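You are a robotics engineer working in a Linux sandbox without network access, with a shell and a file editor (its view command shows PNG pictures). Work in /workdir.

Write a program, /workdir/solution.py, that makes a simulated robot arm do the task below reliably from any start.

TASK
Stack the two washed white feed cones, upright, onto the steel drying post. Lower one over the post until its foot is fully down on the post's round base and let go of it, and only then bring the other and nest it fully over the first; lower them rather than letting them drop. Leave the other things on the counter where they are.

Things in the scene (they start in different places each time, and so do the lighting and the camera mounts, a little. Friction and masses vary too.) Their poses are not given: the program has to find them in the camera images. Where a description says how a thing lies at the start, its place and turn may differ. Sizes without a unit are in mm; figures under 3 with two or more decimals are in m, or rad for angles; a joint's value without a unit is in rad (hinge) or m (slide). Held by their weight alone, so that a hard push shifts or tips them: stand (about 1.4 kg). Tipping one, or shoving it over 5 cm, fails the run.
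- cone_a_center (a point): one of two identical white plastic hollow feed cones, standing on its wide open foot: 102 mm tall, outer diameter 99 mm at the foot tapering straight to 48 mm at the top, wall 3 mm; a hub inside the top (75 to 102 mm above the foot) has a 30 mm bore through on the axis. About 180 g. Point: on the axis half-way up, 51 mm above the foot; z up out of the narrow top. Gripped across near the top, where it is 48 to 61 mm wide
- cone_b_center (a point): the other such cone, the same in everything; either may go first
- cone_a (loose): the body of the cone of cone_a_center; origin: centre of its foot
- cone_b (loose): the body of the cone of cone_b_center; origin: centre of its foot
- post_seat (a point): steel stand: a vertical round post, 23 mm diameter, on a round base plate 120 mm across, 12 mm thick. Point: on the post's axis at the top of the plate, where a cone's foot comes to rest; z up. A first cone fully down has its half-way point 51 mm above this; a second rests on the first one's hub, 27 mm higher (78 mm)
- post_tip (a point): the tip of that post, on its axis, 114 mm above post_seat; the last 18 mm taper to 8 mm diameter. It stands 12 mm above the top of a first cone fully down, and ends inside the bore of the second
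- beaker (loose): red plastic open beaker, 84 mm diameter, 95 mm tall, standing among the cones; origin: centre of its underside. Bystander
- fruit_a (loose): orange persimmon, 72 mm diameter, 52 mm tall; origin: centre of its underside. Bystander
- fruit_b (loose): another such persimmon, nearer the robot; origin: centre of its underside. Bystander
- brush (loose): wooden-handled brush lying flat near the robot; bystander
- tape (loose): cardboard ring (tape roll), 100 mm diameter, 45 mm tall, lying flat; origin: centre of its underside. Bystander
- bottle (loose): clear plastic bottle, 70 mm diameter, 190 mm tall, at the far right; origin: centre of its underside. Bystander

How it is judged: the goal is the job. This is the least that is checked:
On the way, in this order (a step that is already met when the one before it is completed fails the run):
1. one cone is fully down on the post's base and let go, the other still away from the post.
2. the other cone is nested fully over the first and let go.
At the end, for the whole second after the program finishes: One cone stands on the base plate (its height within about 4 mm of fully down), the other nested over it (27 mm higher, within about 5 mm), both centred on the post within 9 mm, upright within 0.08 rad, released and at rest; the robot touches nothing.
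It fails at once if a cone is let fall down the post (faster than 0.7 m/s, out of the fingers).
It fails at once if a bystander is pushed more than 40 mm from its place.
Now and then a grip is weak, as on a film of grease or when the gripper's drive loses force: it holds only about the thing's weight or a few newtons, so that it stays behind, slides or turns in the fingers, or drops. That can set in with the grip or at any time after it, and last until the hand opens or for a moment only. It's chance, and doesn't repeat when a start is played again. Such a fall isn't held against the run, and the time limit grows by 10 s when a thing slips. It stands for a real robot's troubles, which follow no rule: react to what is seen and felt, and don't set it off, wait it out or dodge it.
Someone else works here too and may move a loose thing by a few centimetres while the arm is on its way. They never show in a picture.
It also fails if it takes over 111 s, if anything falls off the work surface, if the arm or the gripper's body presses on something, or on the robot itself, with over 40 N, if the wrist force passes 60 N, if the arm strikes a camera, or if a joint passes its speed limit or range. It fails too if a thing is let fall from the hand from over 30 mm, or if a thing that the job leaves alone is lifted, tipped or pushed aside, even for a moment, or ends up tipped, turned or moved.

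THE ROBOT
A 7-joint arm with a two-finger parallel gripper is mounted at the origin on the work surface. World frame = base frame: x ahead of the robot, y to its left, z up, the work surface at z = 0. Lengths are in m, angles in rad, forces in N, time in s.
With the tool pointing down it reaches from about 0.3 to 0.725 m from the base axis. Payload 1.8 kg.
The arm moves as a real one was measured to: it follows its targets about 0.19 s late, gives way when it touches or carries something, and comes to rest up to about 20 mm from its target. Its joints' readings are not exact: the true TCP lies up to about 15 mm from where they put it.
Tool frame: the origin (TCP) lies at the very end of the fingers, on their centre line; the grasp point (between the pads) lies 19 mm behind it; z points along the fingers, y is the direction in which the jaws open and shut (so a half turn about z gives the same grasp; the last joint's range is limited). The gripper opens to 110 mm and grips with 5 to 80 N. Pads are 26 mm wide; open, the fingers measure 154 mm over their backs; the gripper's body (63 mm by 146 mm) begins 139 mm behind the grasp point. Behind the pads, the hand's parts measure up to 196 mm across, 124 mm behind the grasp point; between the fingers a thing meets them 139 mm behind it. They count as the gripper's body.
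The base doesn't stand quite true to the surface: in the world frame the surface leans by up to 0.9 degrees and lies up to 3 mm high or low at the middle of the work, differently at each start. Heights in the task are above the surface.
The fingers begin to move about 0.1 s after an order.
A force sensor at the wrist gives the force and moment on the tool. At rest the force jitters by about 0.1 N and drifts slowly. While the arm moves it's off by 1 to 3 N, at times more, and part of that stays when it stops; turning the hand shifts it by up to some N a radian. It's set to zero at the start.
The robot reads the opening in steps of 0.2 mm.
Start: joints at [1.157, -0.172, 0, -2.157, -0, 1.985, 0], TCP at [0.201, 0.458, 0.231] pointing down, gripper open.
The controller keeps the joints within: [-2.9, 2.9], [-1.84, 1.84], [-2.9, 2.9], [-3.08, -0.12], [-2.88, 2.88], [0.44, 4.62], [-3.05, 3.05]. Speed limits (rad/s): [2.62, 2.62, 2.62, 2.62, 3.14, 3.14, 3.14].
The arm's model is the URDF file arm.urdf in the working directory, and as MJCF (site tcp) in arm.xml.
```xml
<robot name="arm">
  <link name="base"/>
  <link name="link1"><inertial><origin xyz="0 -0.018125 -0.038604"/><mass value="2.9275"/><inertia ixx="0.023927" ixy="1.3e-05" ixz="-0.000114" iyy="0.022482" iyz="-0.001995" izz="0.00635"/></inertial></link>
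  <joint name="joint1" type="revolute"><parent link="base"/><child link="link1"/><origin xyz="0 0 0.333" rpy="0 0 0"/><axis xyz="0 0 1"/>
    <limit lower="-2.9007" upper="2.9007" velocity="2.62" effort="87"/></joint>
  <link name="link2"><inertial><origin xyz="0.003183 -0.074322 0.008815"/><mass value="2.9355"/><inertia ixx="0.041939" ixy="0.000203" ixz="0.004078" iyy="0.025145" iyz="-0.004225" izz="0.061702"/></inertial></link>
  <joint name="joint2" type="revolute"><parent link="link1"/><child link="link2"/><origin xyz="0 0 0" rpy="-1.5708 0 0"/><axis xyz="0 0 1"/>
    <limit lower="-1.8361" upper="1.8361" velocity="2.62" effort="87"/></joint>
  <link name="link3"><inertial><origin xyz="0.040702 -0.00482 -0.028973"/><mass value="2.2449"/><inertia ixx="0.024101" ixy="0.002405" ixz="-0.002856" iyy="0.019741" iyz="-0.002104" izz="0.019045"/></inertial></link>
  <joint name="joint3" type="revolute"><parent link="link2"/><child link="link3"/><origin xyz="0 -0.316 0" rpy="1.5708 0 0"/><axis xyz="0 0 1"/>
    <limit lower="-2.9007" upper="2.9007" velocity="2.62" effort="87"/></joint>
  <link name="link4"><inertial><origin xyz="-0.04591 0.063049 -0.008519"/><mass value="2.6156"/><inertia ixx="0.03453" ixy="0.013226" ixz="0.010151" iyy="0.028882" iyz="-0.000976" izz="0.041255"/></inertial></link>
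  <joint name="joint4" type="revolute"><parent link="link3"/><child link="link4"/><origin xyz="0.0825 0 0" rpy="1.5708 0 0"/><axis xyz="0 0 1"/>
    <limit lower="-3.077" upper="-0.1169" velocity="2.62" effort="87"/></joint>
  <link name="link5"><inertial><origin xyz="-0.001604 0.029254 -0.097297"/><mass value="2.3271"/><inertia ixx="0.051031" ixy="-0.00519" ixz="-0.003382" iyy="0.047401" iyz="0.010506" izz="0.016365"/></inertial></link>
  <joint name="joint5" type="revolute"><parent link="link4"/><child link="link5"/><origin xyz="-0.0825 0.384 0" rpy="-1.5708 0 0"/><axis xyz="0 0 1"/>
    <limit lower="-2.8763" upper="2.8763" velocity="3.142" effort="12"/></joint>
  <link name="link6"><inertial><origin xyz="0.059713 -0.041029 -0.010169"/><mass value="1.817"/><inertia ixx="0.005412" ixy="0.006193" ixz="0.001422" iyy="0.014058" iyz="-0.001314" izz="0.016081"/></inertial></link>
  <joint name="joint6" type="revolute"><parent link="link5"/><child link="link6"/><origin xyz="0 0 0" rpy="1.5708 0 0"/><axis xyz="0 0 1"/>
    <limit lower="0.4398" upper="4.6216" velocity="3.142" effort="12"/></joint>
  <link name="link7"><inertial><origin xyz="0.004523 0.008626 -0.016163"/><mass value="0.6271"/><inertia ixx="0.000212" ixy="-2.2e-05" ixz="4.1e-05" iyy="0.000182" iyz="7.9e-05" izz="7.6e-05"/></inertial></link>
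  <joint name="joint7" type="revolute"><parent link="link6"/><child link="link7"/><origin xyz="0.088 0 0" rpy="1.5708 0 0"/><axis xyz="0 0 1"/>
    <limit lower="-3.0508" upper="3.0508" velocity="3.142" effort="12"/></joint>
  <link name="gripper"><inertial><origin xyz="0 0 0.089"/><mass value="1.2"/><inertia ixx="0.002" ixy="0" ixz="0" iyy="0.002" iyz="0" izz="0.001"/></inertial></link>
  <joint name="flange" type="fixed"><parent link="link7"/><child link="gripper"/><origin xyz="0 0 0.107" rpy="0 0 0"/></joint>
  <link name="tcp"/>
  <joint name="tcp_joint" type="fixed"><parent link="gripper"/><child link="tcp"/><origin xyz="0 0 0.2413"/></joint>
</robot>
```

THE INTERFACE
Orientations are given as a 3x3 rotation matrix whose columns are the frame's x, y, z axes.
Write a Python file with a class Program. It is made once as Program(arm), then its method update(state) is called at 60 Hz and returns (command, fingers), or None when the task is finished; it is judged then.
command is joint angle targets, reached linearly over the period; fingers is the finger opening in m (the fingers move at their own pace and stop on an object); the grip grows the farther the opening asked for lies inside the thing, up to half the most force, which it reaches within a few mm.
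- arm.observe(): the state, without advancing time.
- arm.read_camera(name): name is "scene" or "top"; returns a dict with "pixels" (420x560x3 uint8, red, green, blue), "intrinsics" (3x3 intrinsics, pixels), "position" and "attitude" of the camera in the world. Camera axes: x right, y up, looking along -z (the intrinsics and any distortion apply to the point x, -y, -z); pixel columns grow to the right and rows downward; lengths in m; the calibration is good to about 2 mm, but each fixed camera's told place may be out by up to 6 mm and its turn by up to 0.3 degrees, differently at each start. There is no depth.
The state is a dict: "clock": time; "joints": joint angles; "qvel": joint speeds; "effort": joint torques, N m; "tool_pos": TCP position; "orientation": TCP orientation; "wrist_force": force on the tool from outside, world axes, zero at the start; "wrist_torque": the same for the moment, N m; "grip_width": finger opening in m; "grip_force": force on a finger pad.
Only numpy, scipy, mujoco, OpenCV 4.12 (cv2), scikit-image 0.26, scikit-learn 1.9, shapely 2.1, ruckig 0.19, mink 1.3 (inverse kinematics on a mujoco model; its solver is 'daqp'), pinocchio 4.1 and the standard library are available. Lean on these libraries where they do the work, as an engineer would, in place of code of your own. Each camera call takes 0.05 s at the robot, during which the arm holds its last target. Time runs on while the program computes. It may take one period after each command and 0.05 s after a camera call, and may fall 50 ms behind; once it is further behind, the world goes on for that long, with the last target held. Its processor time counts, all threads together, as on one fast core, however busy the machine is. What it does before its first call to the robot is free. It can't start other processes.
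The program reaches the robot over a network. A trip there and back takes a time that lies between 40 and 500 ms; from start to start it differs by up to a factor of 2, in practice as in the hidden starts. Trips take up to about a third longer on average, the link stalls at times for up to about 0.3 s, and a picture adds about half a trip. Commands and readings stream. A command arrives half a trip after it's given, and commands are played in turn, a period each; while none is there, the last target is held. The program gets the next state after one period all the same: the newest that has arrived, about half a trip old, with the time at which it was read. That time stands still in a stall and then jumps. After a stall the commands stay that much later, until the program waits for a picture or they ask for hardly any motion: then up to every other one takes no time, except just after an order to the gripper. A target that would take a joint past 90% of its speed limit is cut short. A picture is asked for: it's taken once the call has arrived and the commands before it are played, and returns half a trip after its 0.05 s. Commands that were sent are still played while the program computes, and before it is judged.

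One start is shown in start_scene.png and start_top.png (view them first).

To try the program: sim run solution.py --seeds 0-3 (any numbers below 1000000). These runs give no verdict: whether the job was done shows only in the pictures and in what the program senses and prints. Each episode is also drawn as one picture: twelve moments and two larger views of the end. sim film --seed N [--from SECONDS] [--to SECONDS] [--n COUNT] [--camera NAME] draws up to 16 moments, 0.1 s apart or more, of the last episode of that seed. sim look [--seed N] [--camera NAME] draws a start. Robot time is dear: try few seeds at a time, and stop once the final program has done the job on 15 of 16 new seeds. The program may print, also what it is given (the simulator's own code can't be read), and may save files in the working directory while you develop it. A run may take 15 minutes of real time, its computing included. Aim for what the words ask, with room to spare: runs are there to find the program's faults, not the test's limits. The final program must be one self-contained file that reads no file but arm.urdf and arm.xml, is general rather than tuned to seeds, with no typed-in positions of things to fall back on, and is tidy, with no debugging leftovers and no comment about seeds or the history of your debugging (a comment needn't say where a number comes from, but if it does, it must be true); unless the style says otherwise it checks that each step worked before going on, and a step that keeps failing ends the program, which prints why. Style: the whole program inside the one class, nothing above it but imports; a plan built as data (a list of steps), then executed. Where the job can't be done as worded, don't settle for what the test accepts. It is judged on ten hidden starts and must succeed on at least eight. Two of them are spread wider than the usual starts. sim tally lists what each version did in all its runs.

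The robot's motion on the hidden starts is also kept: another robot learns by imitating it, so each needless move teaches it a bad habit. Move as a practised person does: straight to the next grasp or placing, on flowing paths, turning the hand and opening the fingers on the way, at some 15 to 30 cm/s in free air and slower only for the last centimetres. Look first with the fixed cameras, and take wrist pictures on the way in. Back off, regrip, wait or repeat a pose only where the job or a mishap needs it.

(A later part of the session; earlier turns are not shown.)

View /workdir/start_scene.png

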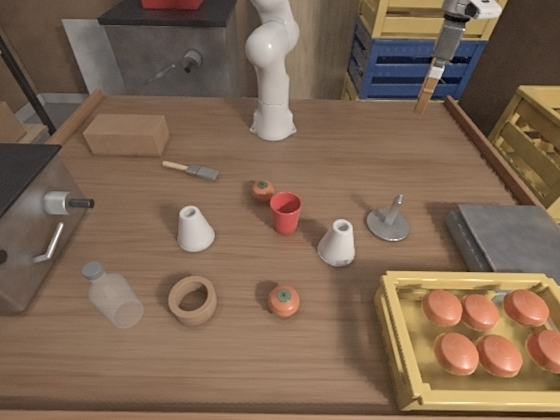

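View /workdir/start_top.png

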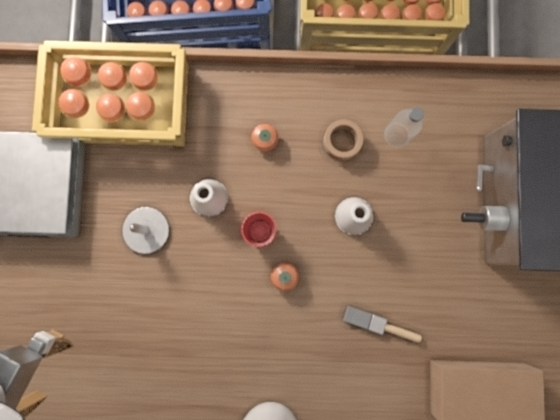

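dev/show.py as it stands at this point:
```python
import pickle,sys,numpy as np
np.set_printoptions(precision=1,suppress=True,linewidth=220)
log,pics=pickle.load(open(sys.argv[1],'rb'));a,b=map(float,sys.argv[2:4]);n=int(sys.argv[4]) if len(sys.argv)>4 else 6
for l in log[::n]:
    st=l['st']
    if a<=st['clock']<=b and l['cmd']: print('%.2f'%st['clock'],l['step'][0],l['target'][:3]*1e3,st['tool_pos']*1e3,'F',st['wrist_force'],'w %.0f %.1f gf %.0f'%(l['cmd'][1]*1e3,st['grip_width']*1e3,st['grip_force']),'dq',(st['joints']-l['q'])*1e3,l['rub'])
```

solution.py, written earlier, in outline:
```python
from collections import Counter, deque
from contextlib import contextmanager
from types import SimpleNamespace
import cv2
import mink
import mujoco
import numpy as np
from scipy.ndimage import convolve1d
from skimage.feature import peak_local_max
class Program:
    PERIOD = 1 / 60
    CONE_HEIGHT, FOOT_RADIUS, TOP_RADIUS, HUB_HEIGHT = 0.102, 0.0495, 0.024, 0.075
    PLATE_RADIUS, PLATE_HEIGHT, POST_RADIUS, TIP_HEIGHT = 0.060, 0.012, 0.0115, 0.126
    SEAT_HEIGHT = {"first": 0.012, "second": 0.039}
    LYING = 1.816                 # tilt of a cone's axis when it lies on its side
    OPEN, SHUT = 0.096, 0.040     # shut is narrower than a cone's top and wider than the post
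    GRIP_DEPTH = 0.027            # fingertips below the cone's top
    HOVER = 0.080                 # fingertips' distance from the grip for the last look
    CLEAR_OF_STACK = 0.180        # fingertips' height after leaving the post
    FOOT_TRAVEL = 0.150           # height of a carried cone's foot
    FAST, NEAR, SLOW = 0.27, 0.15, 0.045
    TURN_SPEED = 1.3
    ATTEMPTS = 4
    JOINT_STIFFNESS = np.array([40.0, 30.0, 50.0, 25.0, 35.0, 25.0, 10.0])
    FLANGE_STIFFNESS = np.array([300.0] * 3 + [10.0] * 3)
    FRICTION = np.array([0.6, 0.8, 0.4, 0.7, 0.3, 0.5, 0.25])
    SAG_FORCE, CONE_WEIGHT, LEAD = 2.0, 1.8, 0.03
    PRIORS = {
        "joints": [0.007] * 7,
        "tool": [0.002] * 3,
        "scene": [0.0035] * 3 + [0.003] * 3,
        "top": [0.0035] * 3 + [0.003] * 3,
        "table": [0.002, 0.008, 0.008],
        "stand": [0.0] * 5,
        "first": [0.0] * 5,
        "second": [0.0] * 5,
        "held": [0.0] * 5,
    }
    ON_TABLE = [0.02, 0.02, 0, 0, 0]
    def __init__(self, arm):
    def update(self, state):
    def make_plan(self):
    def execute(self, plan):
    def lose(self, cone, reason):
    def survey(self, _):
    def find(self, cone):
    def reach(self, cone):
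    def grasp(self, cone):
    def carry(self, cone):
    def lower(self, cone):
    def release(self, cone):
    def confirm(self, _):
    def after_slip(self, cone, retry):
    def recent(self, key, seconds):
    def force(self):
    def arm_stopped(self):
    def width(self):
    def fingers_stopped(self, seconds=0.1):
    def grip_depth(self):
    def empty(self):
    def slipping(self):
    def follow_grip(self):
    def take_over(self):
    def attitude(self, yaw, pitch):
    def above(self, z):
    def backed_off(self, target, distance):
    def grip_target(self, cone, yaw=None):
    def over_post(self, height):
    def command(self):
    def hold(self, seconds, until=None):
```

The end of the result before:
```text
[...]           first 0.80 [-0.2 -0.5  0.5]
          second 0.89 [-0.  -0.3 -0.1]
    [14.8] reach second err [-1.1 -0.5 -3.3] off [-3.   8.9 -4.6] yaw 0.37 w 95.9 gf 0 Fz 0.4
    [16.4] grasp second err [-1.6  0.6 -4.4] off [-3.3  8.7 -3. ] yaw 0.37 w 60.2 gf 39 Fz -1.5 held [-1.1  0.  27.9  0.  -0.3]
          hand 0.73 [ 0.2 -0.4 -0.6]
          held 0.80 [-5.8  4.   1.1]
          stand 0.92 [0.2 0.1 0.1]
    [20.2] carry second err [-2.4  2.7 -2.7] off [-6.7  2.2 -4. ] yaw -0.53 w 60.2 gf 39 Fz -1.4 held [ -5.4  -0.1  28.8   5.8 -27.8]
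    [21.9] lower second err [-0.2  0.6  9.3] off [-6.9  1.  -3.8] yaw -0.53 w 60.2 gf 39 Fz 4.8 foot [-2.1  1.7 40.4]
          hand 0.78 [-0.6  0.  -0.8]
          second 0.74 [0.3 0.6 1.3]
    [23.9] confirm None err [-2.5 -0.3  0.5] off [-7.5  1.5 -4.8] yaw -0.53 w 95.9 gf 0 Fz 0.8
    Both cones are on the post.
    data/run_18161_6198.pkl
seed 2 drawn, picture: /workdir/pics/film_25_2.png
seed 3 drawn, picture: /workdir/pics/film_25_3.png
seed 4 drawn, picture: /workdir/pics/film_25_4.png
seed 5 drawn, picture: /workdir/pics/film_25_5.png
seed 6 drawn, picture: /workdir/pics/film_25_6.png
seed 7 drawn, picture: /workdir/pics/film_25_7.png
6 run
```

```bash
cd /workdir; python dev/show.py data/run_18102_5336.pkl 5.9 8.3 3 | cut -c1-125;python dev/show.py data/run_18102_5336.pkl 12.2 14 3 | cut -c1-125; cat > dev/ov.py <<'E'
import sys;sys.path.insert(0,'.')
import pickle,cv2,numpy as np
from solution import Program
class Arm:
    def read_camera(s,n): return s.p['pic']
    def observe(s): return s.p['st']
def view(P,p): P.arm=Arm();P.arm.p=p;return P.look(p['name'])
if __name__=='__main__':
  T=[];S=4;W=160
  for f in sys.argv[1:]:
    log,pics=pickle.load(open(f,'rb'))
    for p in pics[2:]:
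        if p['step'][0] not in('reach','carry'):continue
        P=Program(None);v=view(P,p);P.x=p['after'];c=P.project(P.projection(v,'hand',P.x),np.array([0,0,-.04]))-W/2
        im=cv2.warpAffine(p['pic']['pixels'][:,:,::-1],np.array([[S,0,-c[0]*S],[0,S,-c[1]*S]],float),(W*S,W*S),flags=cv2.INTER_CUBIC)
        for n in('hand','held' if p['step'][0]=='carry' else p['step'][1],'stand'):
            M=P.projection(v,n,P.x)
            for u in P.project(M,P.outline(v,n,M)[0]): cv2.circle(im,tuple(((u-c)*S).round().astype(int)),1,(0,255,0),-1)
        T.append(im)
  T=T[:9]+[T[0]*0]*(-len(T[:9])%3)
  cv2.imwrite('pics/z.png',np.vstack([np.hstack(T[i:i+3]) for i in range(0,len(T),3)]))
E
python dev/ov.py data/run_18072_5338.pkl data/run_18102_5336.pkl data/run_18161_6198.pkl; sim film --seed 3 --from 6.2 --to 8.2 --n 12
```

View /workdir/pics/z.png

```text
5.90 grasp [610.9 -96.1  74.3] [ 616.6 -105.1  140.7] F [-0.9 -0.1  0.6] w 96 95.9 gf 0 dq [  -1.3  -70.3   -3.8   61.2    5.
5.95 grasp [610.9 -96.1  73.7] [ 616.2 -105.   133.1] F [ 0.4 -0.5  0.2] w 96 95.9 gf 0 dq [  -1.3  -63.9   -3.8   51.9    5.
6.00 grasp [610.9 -96.1  73.5] [ 615.6 -104.9  125.1] F [-0.9 -0.6 -0.5] w 96 95.9 gf 0 dq [  -1.3  -55.6   -3.8   43.     5.
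6.03 grasp [610.9 -96.1  73.5] [ 615.3 -104.9  119.7] F [-0.3 -0.9  0.1] w 96 95.9 gf 0 dq [ -1.3 -49.6  -3.8  37.3   5.9 -91
6.08 grasp [610.9 -96.1  73.5] [ 615.  -104.9  111.7] F [ 0.1 -1.  -0.9] w 40 95.9 gf 0 dq [ -1.3 -40.1  -3.8  29.1   5.9 -75
6.15 grasp [610.9 -96.1  73.5] [ 614.6 -104.8  101.2] F [-0.2 -1.2 -0.7] w 40 95.9 gf 0 dq [ -1.3 -27.3  -3.8  19.2   5.9 -53
6.20 grasp [610.9 -96.1  73.5] [ 614.3 -104.8   94. ] F [-0.3 -1.4 -0.6] w 40 95.9 gf 0 dq [ -1.3 -18.1  -3.8  12.9   5.9 -38
6.25 grasp [610.9 -96.1  73.5] [ 613.9 -104.7   87.6] F [-0.3 -0.1 -0.7] w 40 95.9 gf 0 dq [ -1.2  -9.6  -3.8   8.1   5.9 -26
6.29 grasp [610.9 -96.1  73.5] [ 613.7 -104.6   83.3] F [-0.2 -0.1 -1. ] w 40 95.9 gf 0 dq [ -1.2  -3.6  -3.8   5.1   5.9 -18
6.33 grasp [610.9 -96.1  73.5] [ 613.6 -104.6   79.9] F [-0.2 -0.4 -1.7] w 40 95.9 gf 0 dq [ -1.1   1.4  -3.8   3.    5.9 -12
6.38 grasp [610.9 -96.1  73.5] [ 613.6 -104.5   76.9] F [ 0.3 -0.3 -1.2] w 40 95.9 gf 0 dq [-1.   5.8 -3.8  1.5  5.9 -6.5 -3.
6.44 grasp [610.9 -96.1  73.5] [ 613.8 -104.5   75. ] F [ 0.2 -0.7 -0.9] w 40 95.9 gf 0 dq [-0.9  8.9 -3.8  0.8  5.9 -2.7 -3.
6.50 grasp [610.9 -96.1  73.5] [ 614.  -104.5   74.5] F [ 0.1 -0.5 -0.5] w 40 95.9 gf 0 dq [-0.9 10.  -3.8  0.7  5.9 -1.1 -3.
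6.55 grasp [610.9 -96.1  73.5] [ 614.3 -104.5   74.5] F [ 0.  -0.5  0.2] w 40 95.9 gf 0 dq [-0.8 10.  -3.8  0.7  5.9 -0.4 -3.
6.59 grasp [610.9 -96.1  73.5] [ 614.5 -104.6   74.6] F [ 0.2 -0.5 -0.1] w 40 89.2 gf 0 dq [-0.8 10.  -3.8  0.7  5.9  0.4 -3.
6.63 grasp [610.9 -96.1  73.5] [ 614.6 -104.6   74.6] F [ 0.4 -0.2  0.2] w 40 76.2 gf 0 dq [-0.8 10.  -3.8  0.7  5.9  0.7 -3.
6.68 grasp [610.9 -96.1  73.5] [ 614.8 -104.7   74.7] F [-0.3  0.6 -2.5] w 40 58.1 gf 43 dq [-0.8 10.  -3.8  0.7  5.6  1.3 -2
6.74 grasp [610.9 -96.1  73.5] [ 614.7 -104.5   74.5] F [ 0.5 -0.5 -1.7] w 40 58.1 gf 39 dq [-0.7 10.1 -3.7  0.5  5.4  1.4 -2
6.80 carry [610.9 -96.1  73.5] [ 614.7 -104.4   74.5] F [ 0.1 -0.8 -1.2] w 40 58.1 gf 39 dq [-0.3  9.5 -3.7  2.3  5.2 -1.2 -2
6.84 carry [610.9 -96.1  73.6] [ 614.7 -104.4   74.5] F [ 0.1 -0.7 -1.4] w 40 58.1 gf 39 dq [-0.1  9.2 -3.7  3.5  5.1 -2.7 -2
6.88 carry [610.9 -96.1  74. ] [ 615.1 -104.5   75.2] F [-3.   0.6 10.8] w 40 54.7 gf 40 dq [ 0.   8.8 -3.7  4.5  5.  -2.8 -2
6.93 carry [610.9 -96.1  75. ] [ 616.5 -104.3   78.3] F [-3.8  0.8 11.4] w 40 53.0 gf 41 dq [ 0.2  5.1 -3.2  4.7  4.9 -1.6 -2
6.98 carry [610.9 -96.1  75.8] [ 618.2 -104.1   82.4] F [-3.   1.7 12.3] w 40 51.1 gf 40 dq [ 0.6 -0.4 -2.7  4.6  4.9 -0.6 -2
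7.04 carry [610.9 -96.1  76.3] [ 620.3 -103.5   87.5] F [-2.   0.3 12.9] w 40 48.4 gf 41 dq [ 1.  -7.8 -1.8  4.5  4.9  0.2 -2
7.10 carry [610.9 -96.1  76.6] [ 622.1 -103.1   91.9] F [-1.7  1.3 12.5] w 40 46.0 gf 40 dq [  1.7 -14.5  -1.5   4.5   4.9   
7.14 carry [610.9 -96.1  76.7] [ 623.1 -103.    94.1] F [ 0.9  1.  10.2] w 40 44.8 gf 42 dq [  2.1 -17.9  -1.4   4.6   4.8   
7.20 carry [610.9 -96.1  76.7] [ 623.6 -102.8   95.5] F [0.3 0.6 9.6] w 40 44.1 gf 42 dq [  2.3 -20.1  -1.2   4.8   4.8   0.4
7.24 carry [610.9 -96.1  76.7] [ 623.6 -102.8   95.6] F [ 0.8  0.7 10.6] w 40 44.1 gf 42 dq [  2.4 -20.2  -1.2   4.8   4.8   
7.28 carry [610.9 -96.1  76.7] [ 623.6 -102.8   95.6] F [ 0.4  0.7 10.5] w 40 44.1 gf 42 dq [  2.4 -20.2  -1.2   4.9   4.8   
7.31 carry [610.9 -96.1  76.7] [ 623.6 -102.8   95.6] F [ 0.5  0.5 10.4] w 40 44.1 gf 42 dq [  2.4 -20.2  -1.2   4.9   4.8   
7.32 carry [610.9 -96.1  76.7] [ 623.6 -102.8   95.6] F [ 0.5  0.7 10.4] w 40 44.1 gf 42 dq [  2.4 -20.2  -1.2   4.9   4.8   
7.45 carry [610.9 -96.1  76.7] [ 623.7 -102.8   95.8] F [0.4 0.7 8. ] w 40 44.1 gf 41 dq [  2.4 -20.6  -1.2   5.    4.8   0.2
7.49 carry [610.9 -96.1  76.7] [ 623.8 -102.8   96. ] F [0.8 0.5 7.8] w 40 44.1 gf 41 dq [  2.4 -20.8  -1.2   4.9   4.8   0.2
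7.55 carry [610.9 -96.1  77.2] [ 623.7 -102.8   96.3] F [1.2 0.5 7.2] w 40 43.9 gf 41 dq [  2.4 -20.7  -1.2   4.6   4.8   0.6
7.60 carry [610.9 -96.1  78.6] [ 623.7 -102.8   96.6] F [1.  0.5 7.4] w 40 43.9 gf 41 dq [  2.4 -19.3  -1.2   3.6   4.8   3.2
7.65 carry [610.9 -96.1  81.4] [ 623.7 -102.8   96.8] F [1.1 0.5 7.2] w 40 43.6 gf 41 dq [  2.4 -15.7  -1.2   1.5   4.8   9.1
7.70 carry [610.9 -96.1  86.2] [ 623.7 -102.8   96.9] F [1.  0.5 7.1] w 40 43.6 gf 41 dq [ 2.4 -9.2 -1.2 -2.1  4.8 19.2  1.6]
7.75 carry [610.9 -96.1  92.9] [ 623.7 -102.8   96.9] F [1.1 0.6 7.2] w 40 43.6 gf 41 dq [ 2.4 -0.1 -1.2 -7.5  4.8 33.7  1.6]
7.80 carry [610.9 -96.1 101.4] [ 623.7 -102.8   96.9] F [1.1 0.4 7.1] w 40 43.6 gf 41 dq [  2.4  10.9  -1.2 -14.9   4.8  52.2
7.85 carry [610.9 -96.1 111.2] [ 623.7 -102.8   96.9] F [1.2 0.6 7.1] w 40 43.6 gf 41 dq [  2.4  23.2  -1.2 -24.1   4.8  73.6
7.88 carry [610.9 -96.1 121.7] [ 623.7 -102.8   96.9] F [1.1 0.5 7.2] w 40 43.6 gf 41 dq [  2.4  35.7  -1.2 -34.9   4.8  96.9
7.94 carry [610.9 -96.1 132.5] [ 623.7 -102.8   96.9] F [1.  0.5 7.2] w 40 43.6 gf 41 dq [  2.4  47.8  -1.2 -46.8   4.8 120.9
7.98 carry [610.9 -96.1 143.3] [ 623.7 -102.8   96.9] F [1.  0.5 7.1] w 40 43.6 gf 41 dq [  2.4  59.2  -1.2 -59.8   4.8 145.3
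8.03 carry [610.9 -96.1 154.1] [ 623.7 -102.8   96.9] F [1.2 0.4 6.9] w 40 43.6 gf 41 dq [  2.4  69.7  -1.2 -73.6   4.8 169.7
8.08 carry [610.9 -96.  164.8] [ 623.7 -102.8   97.1] F [1.4 0.5 6.6] w 40 43.6 gf 41 dq [  2.1  79.4  -1.2 -88.3   4.8 194.1
8.13 carry [611.  -95.3 175.6] [ 623.8 -102.8   97.7] F [0.8 0.1 5.8] w 40 43.4 gf 41 dq [   1.    88.3   -1.2 -102.5    4.8 
8.18 carry [611. -94. 186.] [ 623.8 -102.8   99.1] F [ 1.  -0.2  4.5] w 40 42.7 gf 41 dq [  -1.1   96.1   -1.2 -114.7    4.8 
8.23 carry [611.  -92.9 194.2] [ 623.7 -102.8  101.4] F [ 0.9 -0.1  2.5] w 40 41.5 gf 37 dq [  -2.7  100.9   -1.2 -122.7    4
8.30 carry [611.  -92.2 200. ] [ 623.  -102.7  105.5] F [ 0.5 -0.5  0.1] w 40 40.7 gf 12 dq [  -3.9  101.5   -1.2 -124.3    4
12.26 grasp [606.7 -94.7  70.2] [ 608.  -101.8   67.5] F [ 0.1 -0.5 -0.5] w 40 95.9 gf 0 dq [ 0.9  8.1 -1.3  0.   4.2 -3.2  0
12.29 grasp [606.7 -94.7  70.2] [ 608.2 -101.8   66.6] F [ 0.1 -0.5 -0.7] w 40 95.9 gf 0 dq [ 0.9  9.8 -1.3  0.   4.2 -1.4  0
12.34 grasp [606.7 -94.7  70.2] [ 608.4 -101.8   66.1] F [ 0.1 -0.8 -0.7] w 40 95.9 gf 0 dq [ 0.9 10.8 -1.3  0.   4.2  0.1  0
12.41 grasp [606.7 -94.7  70.2] [ 608.8 -101.9   66.2] F [ 0.4 -0.8  0. ] w 40 94.5 gf 0 dq [ 0.9 10.8 -1.3  0.   4.2  1.2  0
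12.46 grasp [606.7 -94.7  70.2] [ 609.  -101.9   66.3] F [ 0.1 -0.8 -0. ] w 40 81.7 gf 0 dq [ 0.9 10.8 -1.3  0.   4.2  1.8  0
12.50 grasp [606.7 -94.7  70.2] [ 609.3 -102.    66.4] F [ 1.1 -3.9 -0.4] w 40 67.0 gf 1 dq [ 0.9 10.8 -1.3  0.   4.1  2.5  0
12.53 grasp [606.7 -94.7  70.2] [ 609.3 -102.2   66.4] F [ 0.6 -1.9 -1.5] w 40 59.0 gf 39 dq [ 0.7 10.8 -1.4 -0.   3.9  2.9  
12.57 grasp [606.7 -94.7  70.2] [ 609.2 -102.2   66.3] F [ 0.4 -0.2 -2.2] w 40 58.8 gf 39 dq [ 0.6 10.8 -1.4 -0.2  3.9  3.   
12.64 carry [606.7 -94.7  70.2] [ 609.1 -102.2   66.1] F [ 0.4 -0.6 -2.1] w 40 58.8 gf 39 dq [ 0.8 10.7 -1.4  0.9  3.7  1.4  
12.69 carry [606.7 -94.7  70.3] [ 609.1 -102.2   66.1] F [ 0.2 -0.5 -2.1] w 40 58.8 gf 39 dq [ 1.  10.6 -1.4  2.3  3.5 -0.2  
12.76 carry [606.7 -94.7  70.5] [ 610.3 -102.3   68.6] F [-3.   1.3 10.4] w 40 58.1 gf 30 dq [ 1.1  7.1 -1.2  3.5  3.4 -0.8  
12.78 carry [606.7 -94.7  71.6] [ 611.  -102.3   70.4] F [-3.3  1.4 10.7] w 40 57.6 gf 29 dq [ 1.2  5.6 -1.   3.5  3.3  0.5  
12.83 carry [606.7 -94.7  73.9] [ 612.7 -102.3   74.3] F [-3.8  0.9 10.6] w 40 55.9 gf 29 dq [ 1.2  2.7 -0.7  2.5  3.3  4.9  
12.91 carry [606.7 -94.7  76.5] [ 614.4 -102.5   79.4] F [-2.9  0.3 10.5] w 40 53.5 gf 28 dq [ 1.3 -1.9 -0.6  1.1  3.3  8.9  
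12.96 carry [606.7 -94.7  78.4] [ 615.2 -102.7   81.8] F [-3.   0.1 10.9] w 40 52.3 gf 28 dq [ 1.3 -2.9 -0.6 -0.1  3.2 12.3  
12.99 carry [606.7 -94.7  79.8] [ 615.5 -102.7   82.8] F [-3.4 -0.1 10.7] w 40 51.8 gf 28 dq [ 1.3 -2.8 -0.6 -0.8  3.2 14.7  
13.04 carry [606.7 -94.7  80.4] [ 615.8 -102.8   83.6] F [-3.3 -0.4 10.7] w 40 51.3 gf 28 dq [ 1.3 -3.2 -0.6 -1.2  3.2 15.8  
13.11 carry [606.7 -94.7  80.5] [ 615.8 -102.9   83.8] F [-2.7 -0.3 10.6] w 40 51.3 gf 28 dq [ 1.2 -3.3 -0.6 -1.2  3.2 15.9  
13.15 carry [606.7 -94.7  80.5] [ 615.8 -102.9   83.8] F [-2.6 -0.  10.5] w 40 51.3 gf 28 dq [ 1.1 -3.3 -0.6 -1.1  3.2 15.9  
13.20 carry [606.7 -94.7  80.5] [ 615.8 -102.9   83.8] F [-2.6 -0.1 10.1] w 40 51.3 gf 28 dq [ 1.1 -3.4 -0.6 -1.1  3.2 15.8  
13.26 carry [606.7 -94.7  80.5] [ 615.9 -103.    84.2] F [-2.9 -0.4  9.4] w 40 51.1 gf 28 dq [ 1.1 -4.  -0.6 -1.1  3.2 15.4  
13.31 carry [606.7 -94.7  80.5] [ 615.6 -103.    85. ] F [-2.5 -0.5  9.6] w 40 50.9 gf 28 dq [ 1.  -5.5 -0.6 -1.1  3.2 13.5  
13.36 carry [606.7 -94.7  80.8] [ 614.9 -103.    86.6] F [-1.8 -1.  10. ] w 40 49.9 gf 28 dq [ 0.7 -8.5 -0.6 -1.2  3.2  9.6  
13.39 carry [606.7 -94.7  81.8] [ 614.3 -103.1   88.3] F [-2.  -1.   9.7] w 40 48.9 gf 28 dq [  0.4 -10.1  -0.6  -1.5   3.2  
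13.44 carry [606.7 -94.7  83.9] [ 613.9 -103.3   91.6] F [-1.9 -0.3  9.9] w 40 47.2 gf 28 dq [ -0.  -12.1  -0.6  -0.9   3.2  
13.51 carry [606.7 -94.7  85.9] [ 613.7 -103.4   96.2] F [-1.5 -0.2  8.6] w 40 45.1 gf 28 dq [ -0.2 -16.   -0.6   0.9   3.2  
13.56 carry [606.7 -94.7  87.3] [ 613.6 -103.4   98.7] F [-1.8 -0.9  7. ] w 40 43.9 gf 28 dq [ -0.2 -18.   -0.6   1.    3.2  
13.57 carry [606.7 -94.7  88.1] [ 613.5 -103.4   99.2] F [-1.7 -0.8  6.8] w 40 43.6 gf 28 dq [ -0.2 -17.7  -0.6   0.5   3.2  
13.62 carry [606.7 -94.7  88.5] [ 613.5 -103.4  100. ] F [-1.3 -0.9  6.6] w 40 43.1 gf 28 dq [ -0.3 -18.5  -0.6   0.2   3.2  
13.71 carry [606.7 -94.7  88.5] [ 613.5 -103.4  100. ] F [-1.2 -0.7  7.2] w 40 43.1 gf 28 dq [ -0.3 -18.6  -0.6   0.2   3.2  
13.76 carry [606.7 -94.7  88.5] [ 613.5 -103.4  100. ] F [-1.3 -0.7  7.3] w 40 43.1 gf 28 dq [ -0.3 -18.6  -0.6   0.2   3.2  
13.81 carry [606.7 -94.7  88.5] [ 613.5 -103.4  100. ] F [-1.3 -0.8  7.3] w 40 43.1 gf 28 dq [ -0.3 -18.6  -0.6   0.2   3.2  
picture: /workdir/pics/part_0_3.png
```

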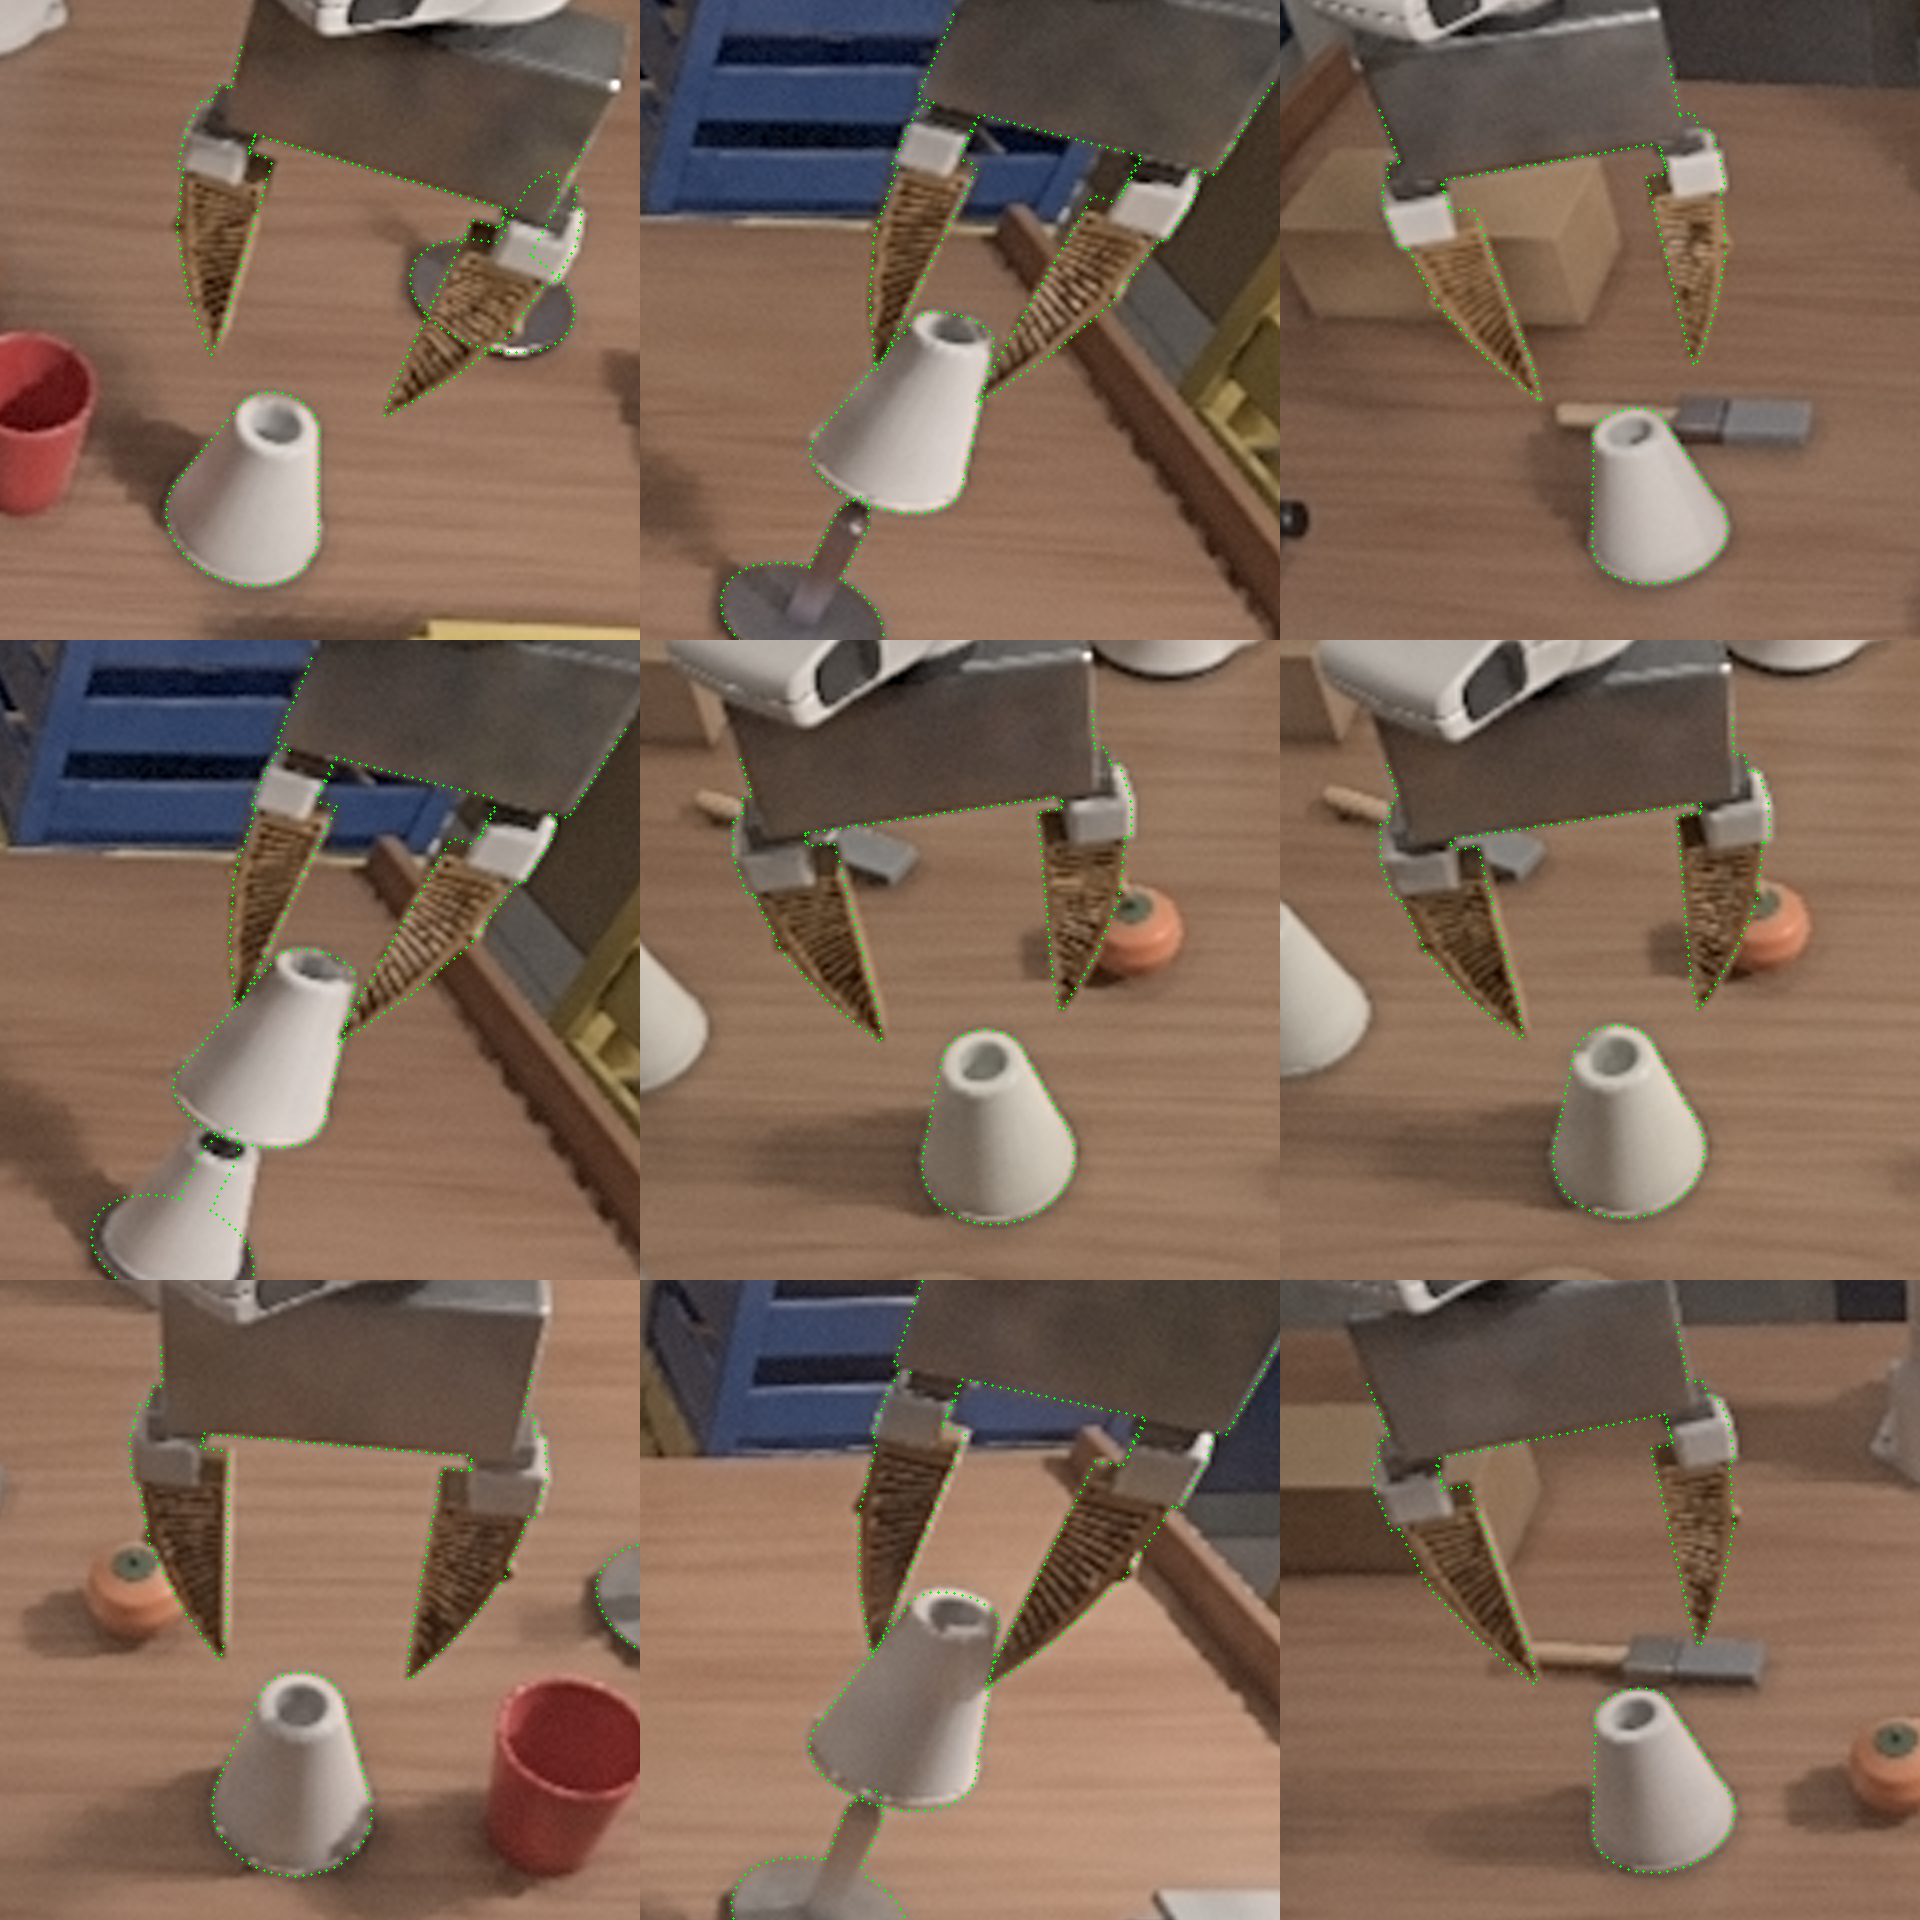

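```bash
cd /workdir; cat > dev/replay.py <<'E'
import sys;sys.path[:0]=['.','dev']
import pickle,glob,numpy as np
from solution import Program
from ov import view
from multiprocessing import Pool
np.set_printoptions(precision=1,suppress=True,linewidth=200)
def run(a):
    f,off=a;log,pics=pickle.load(open(f,'rb'));P=Program(None);V=[view(P,p) for p in pics]
    if [p['step'][0] for p in pics[2:]]!=['reach','carry','reach','carry','confirm']: return []
    for n in('stand','first','second'):
        P.reset(n,[*pics[2]['x'][P.at[n]][:2],0,0,0],P.ON_TABLE)
        for v in V[:2]:P.measure(v,n,6)
    P.measure(V[1],'hand',8);out=[]
    for k,c in((2,'first'),(4,'second')):
        P.loosen('tool',[.001]*3);P.measure(V[k],'hand',10);P.see_again(V[k],c,30)
        st=[l['st'] for l in log if l['step']==('carry',c)][0];j=st['joints'];d=(st['grip_width']/2-.024)/.25+off
        P.reset("held",[0,0,d,0,0],[.01,.001,.0015,.01,.02]);ax=P.pose('hand',j)[0].T[[0,2]]
        g=lambda x:ax@(P.pose('held',j,x)[1]-P.pose(c,None,x)[1]);i0=g(P.x);P.constrain(g,[.002,.001]);dx=P.x[P.at['held']][0]
        P.holding=True;P.loosen('tool',[.001]*3);P.measure(V[k+1],'hand',10);P.see_held(V[k+1]);P.see_stand(V[k+1],c)
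        st=[l['st'] for l in log if l['step']==('release',c)][0]
        gap=P.pose('held',st['joints'])[1]-P.pose('stand')[1]-[0,0,P.SEAT_HEIGHT[c]]
        out.append(np.r_[i0[1],dx,P.x[P.at['held']][0]-dx,gap]*1e3);P.put_on_seat(c)
    return out
with Pool(4) as p:
  for off in(0,.002,.003,.004,.005):
    r=np.array(sum(p.map(run,[(f,off) for f in sorted(glob.glob('data/run*'))]),[]));print(off,'[z innov, dx, ddx, seat xyz]',r.mean(0),r.std(0))
E
OMP_NUM_THREADS=1 python dev/replay.py
```

```text
0 [z innov, dx, ddx, seat xyz] [ 9.6 -1.7 -2.5 -1.6  1.5 -1.7] [1.8 1.4 3.  1.7 1.5 1.9]
0.002 [z innov, dx, ddx, seat xyz] [ 8.  -0.7 -2.1 -1.2  1.2 -1.4] [1.5 1.4 2.8 1.7 1.5 1.8]
0.003 [z innov, dx, ddx, seat xyz] [ 7.2 -0.3 -1.9 -1.   1.1 -1.2] [1.4 1.4 2.7 1.7 1.5 1.8]
0.004 [z innov, dx, ddx, seat xyz] [ 6.3  0.2 -1.6 -0.8  1.  -1. ] [1.3 1.4 2.6 1.8 1.6 1.8]
0.005 [z innov, dx, ddx, seat xyz] [ 5.6  0.7 -1.5 -0.6  0.9 -0.9] [1.1 1.5 2.5 1.8 1.6 1.8]
```

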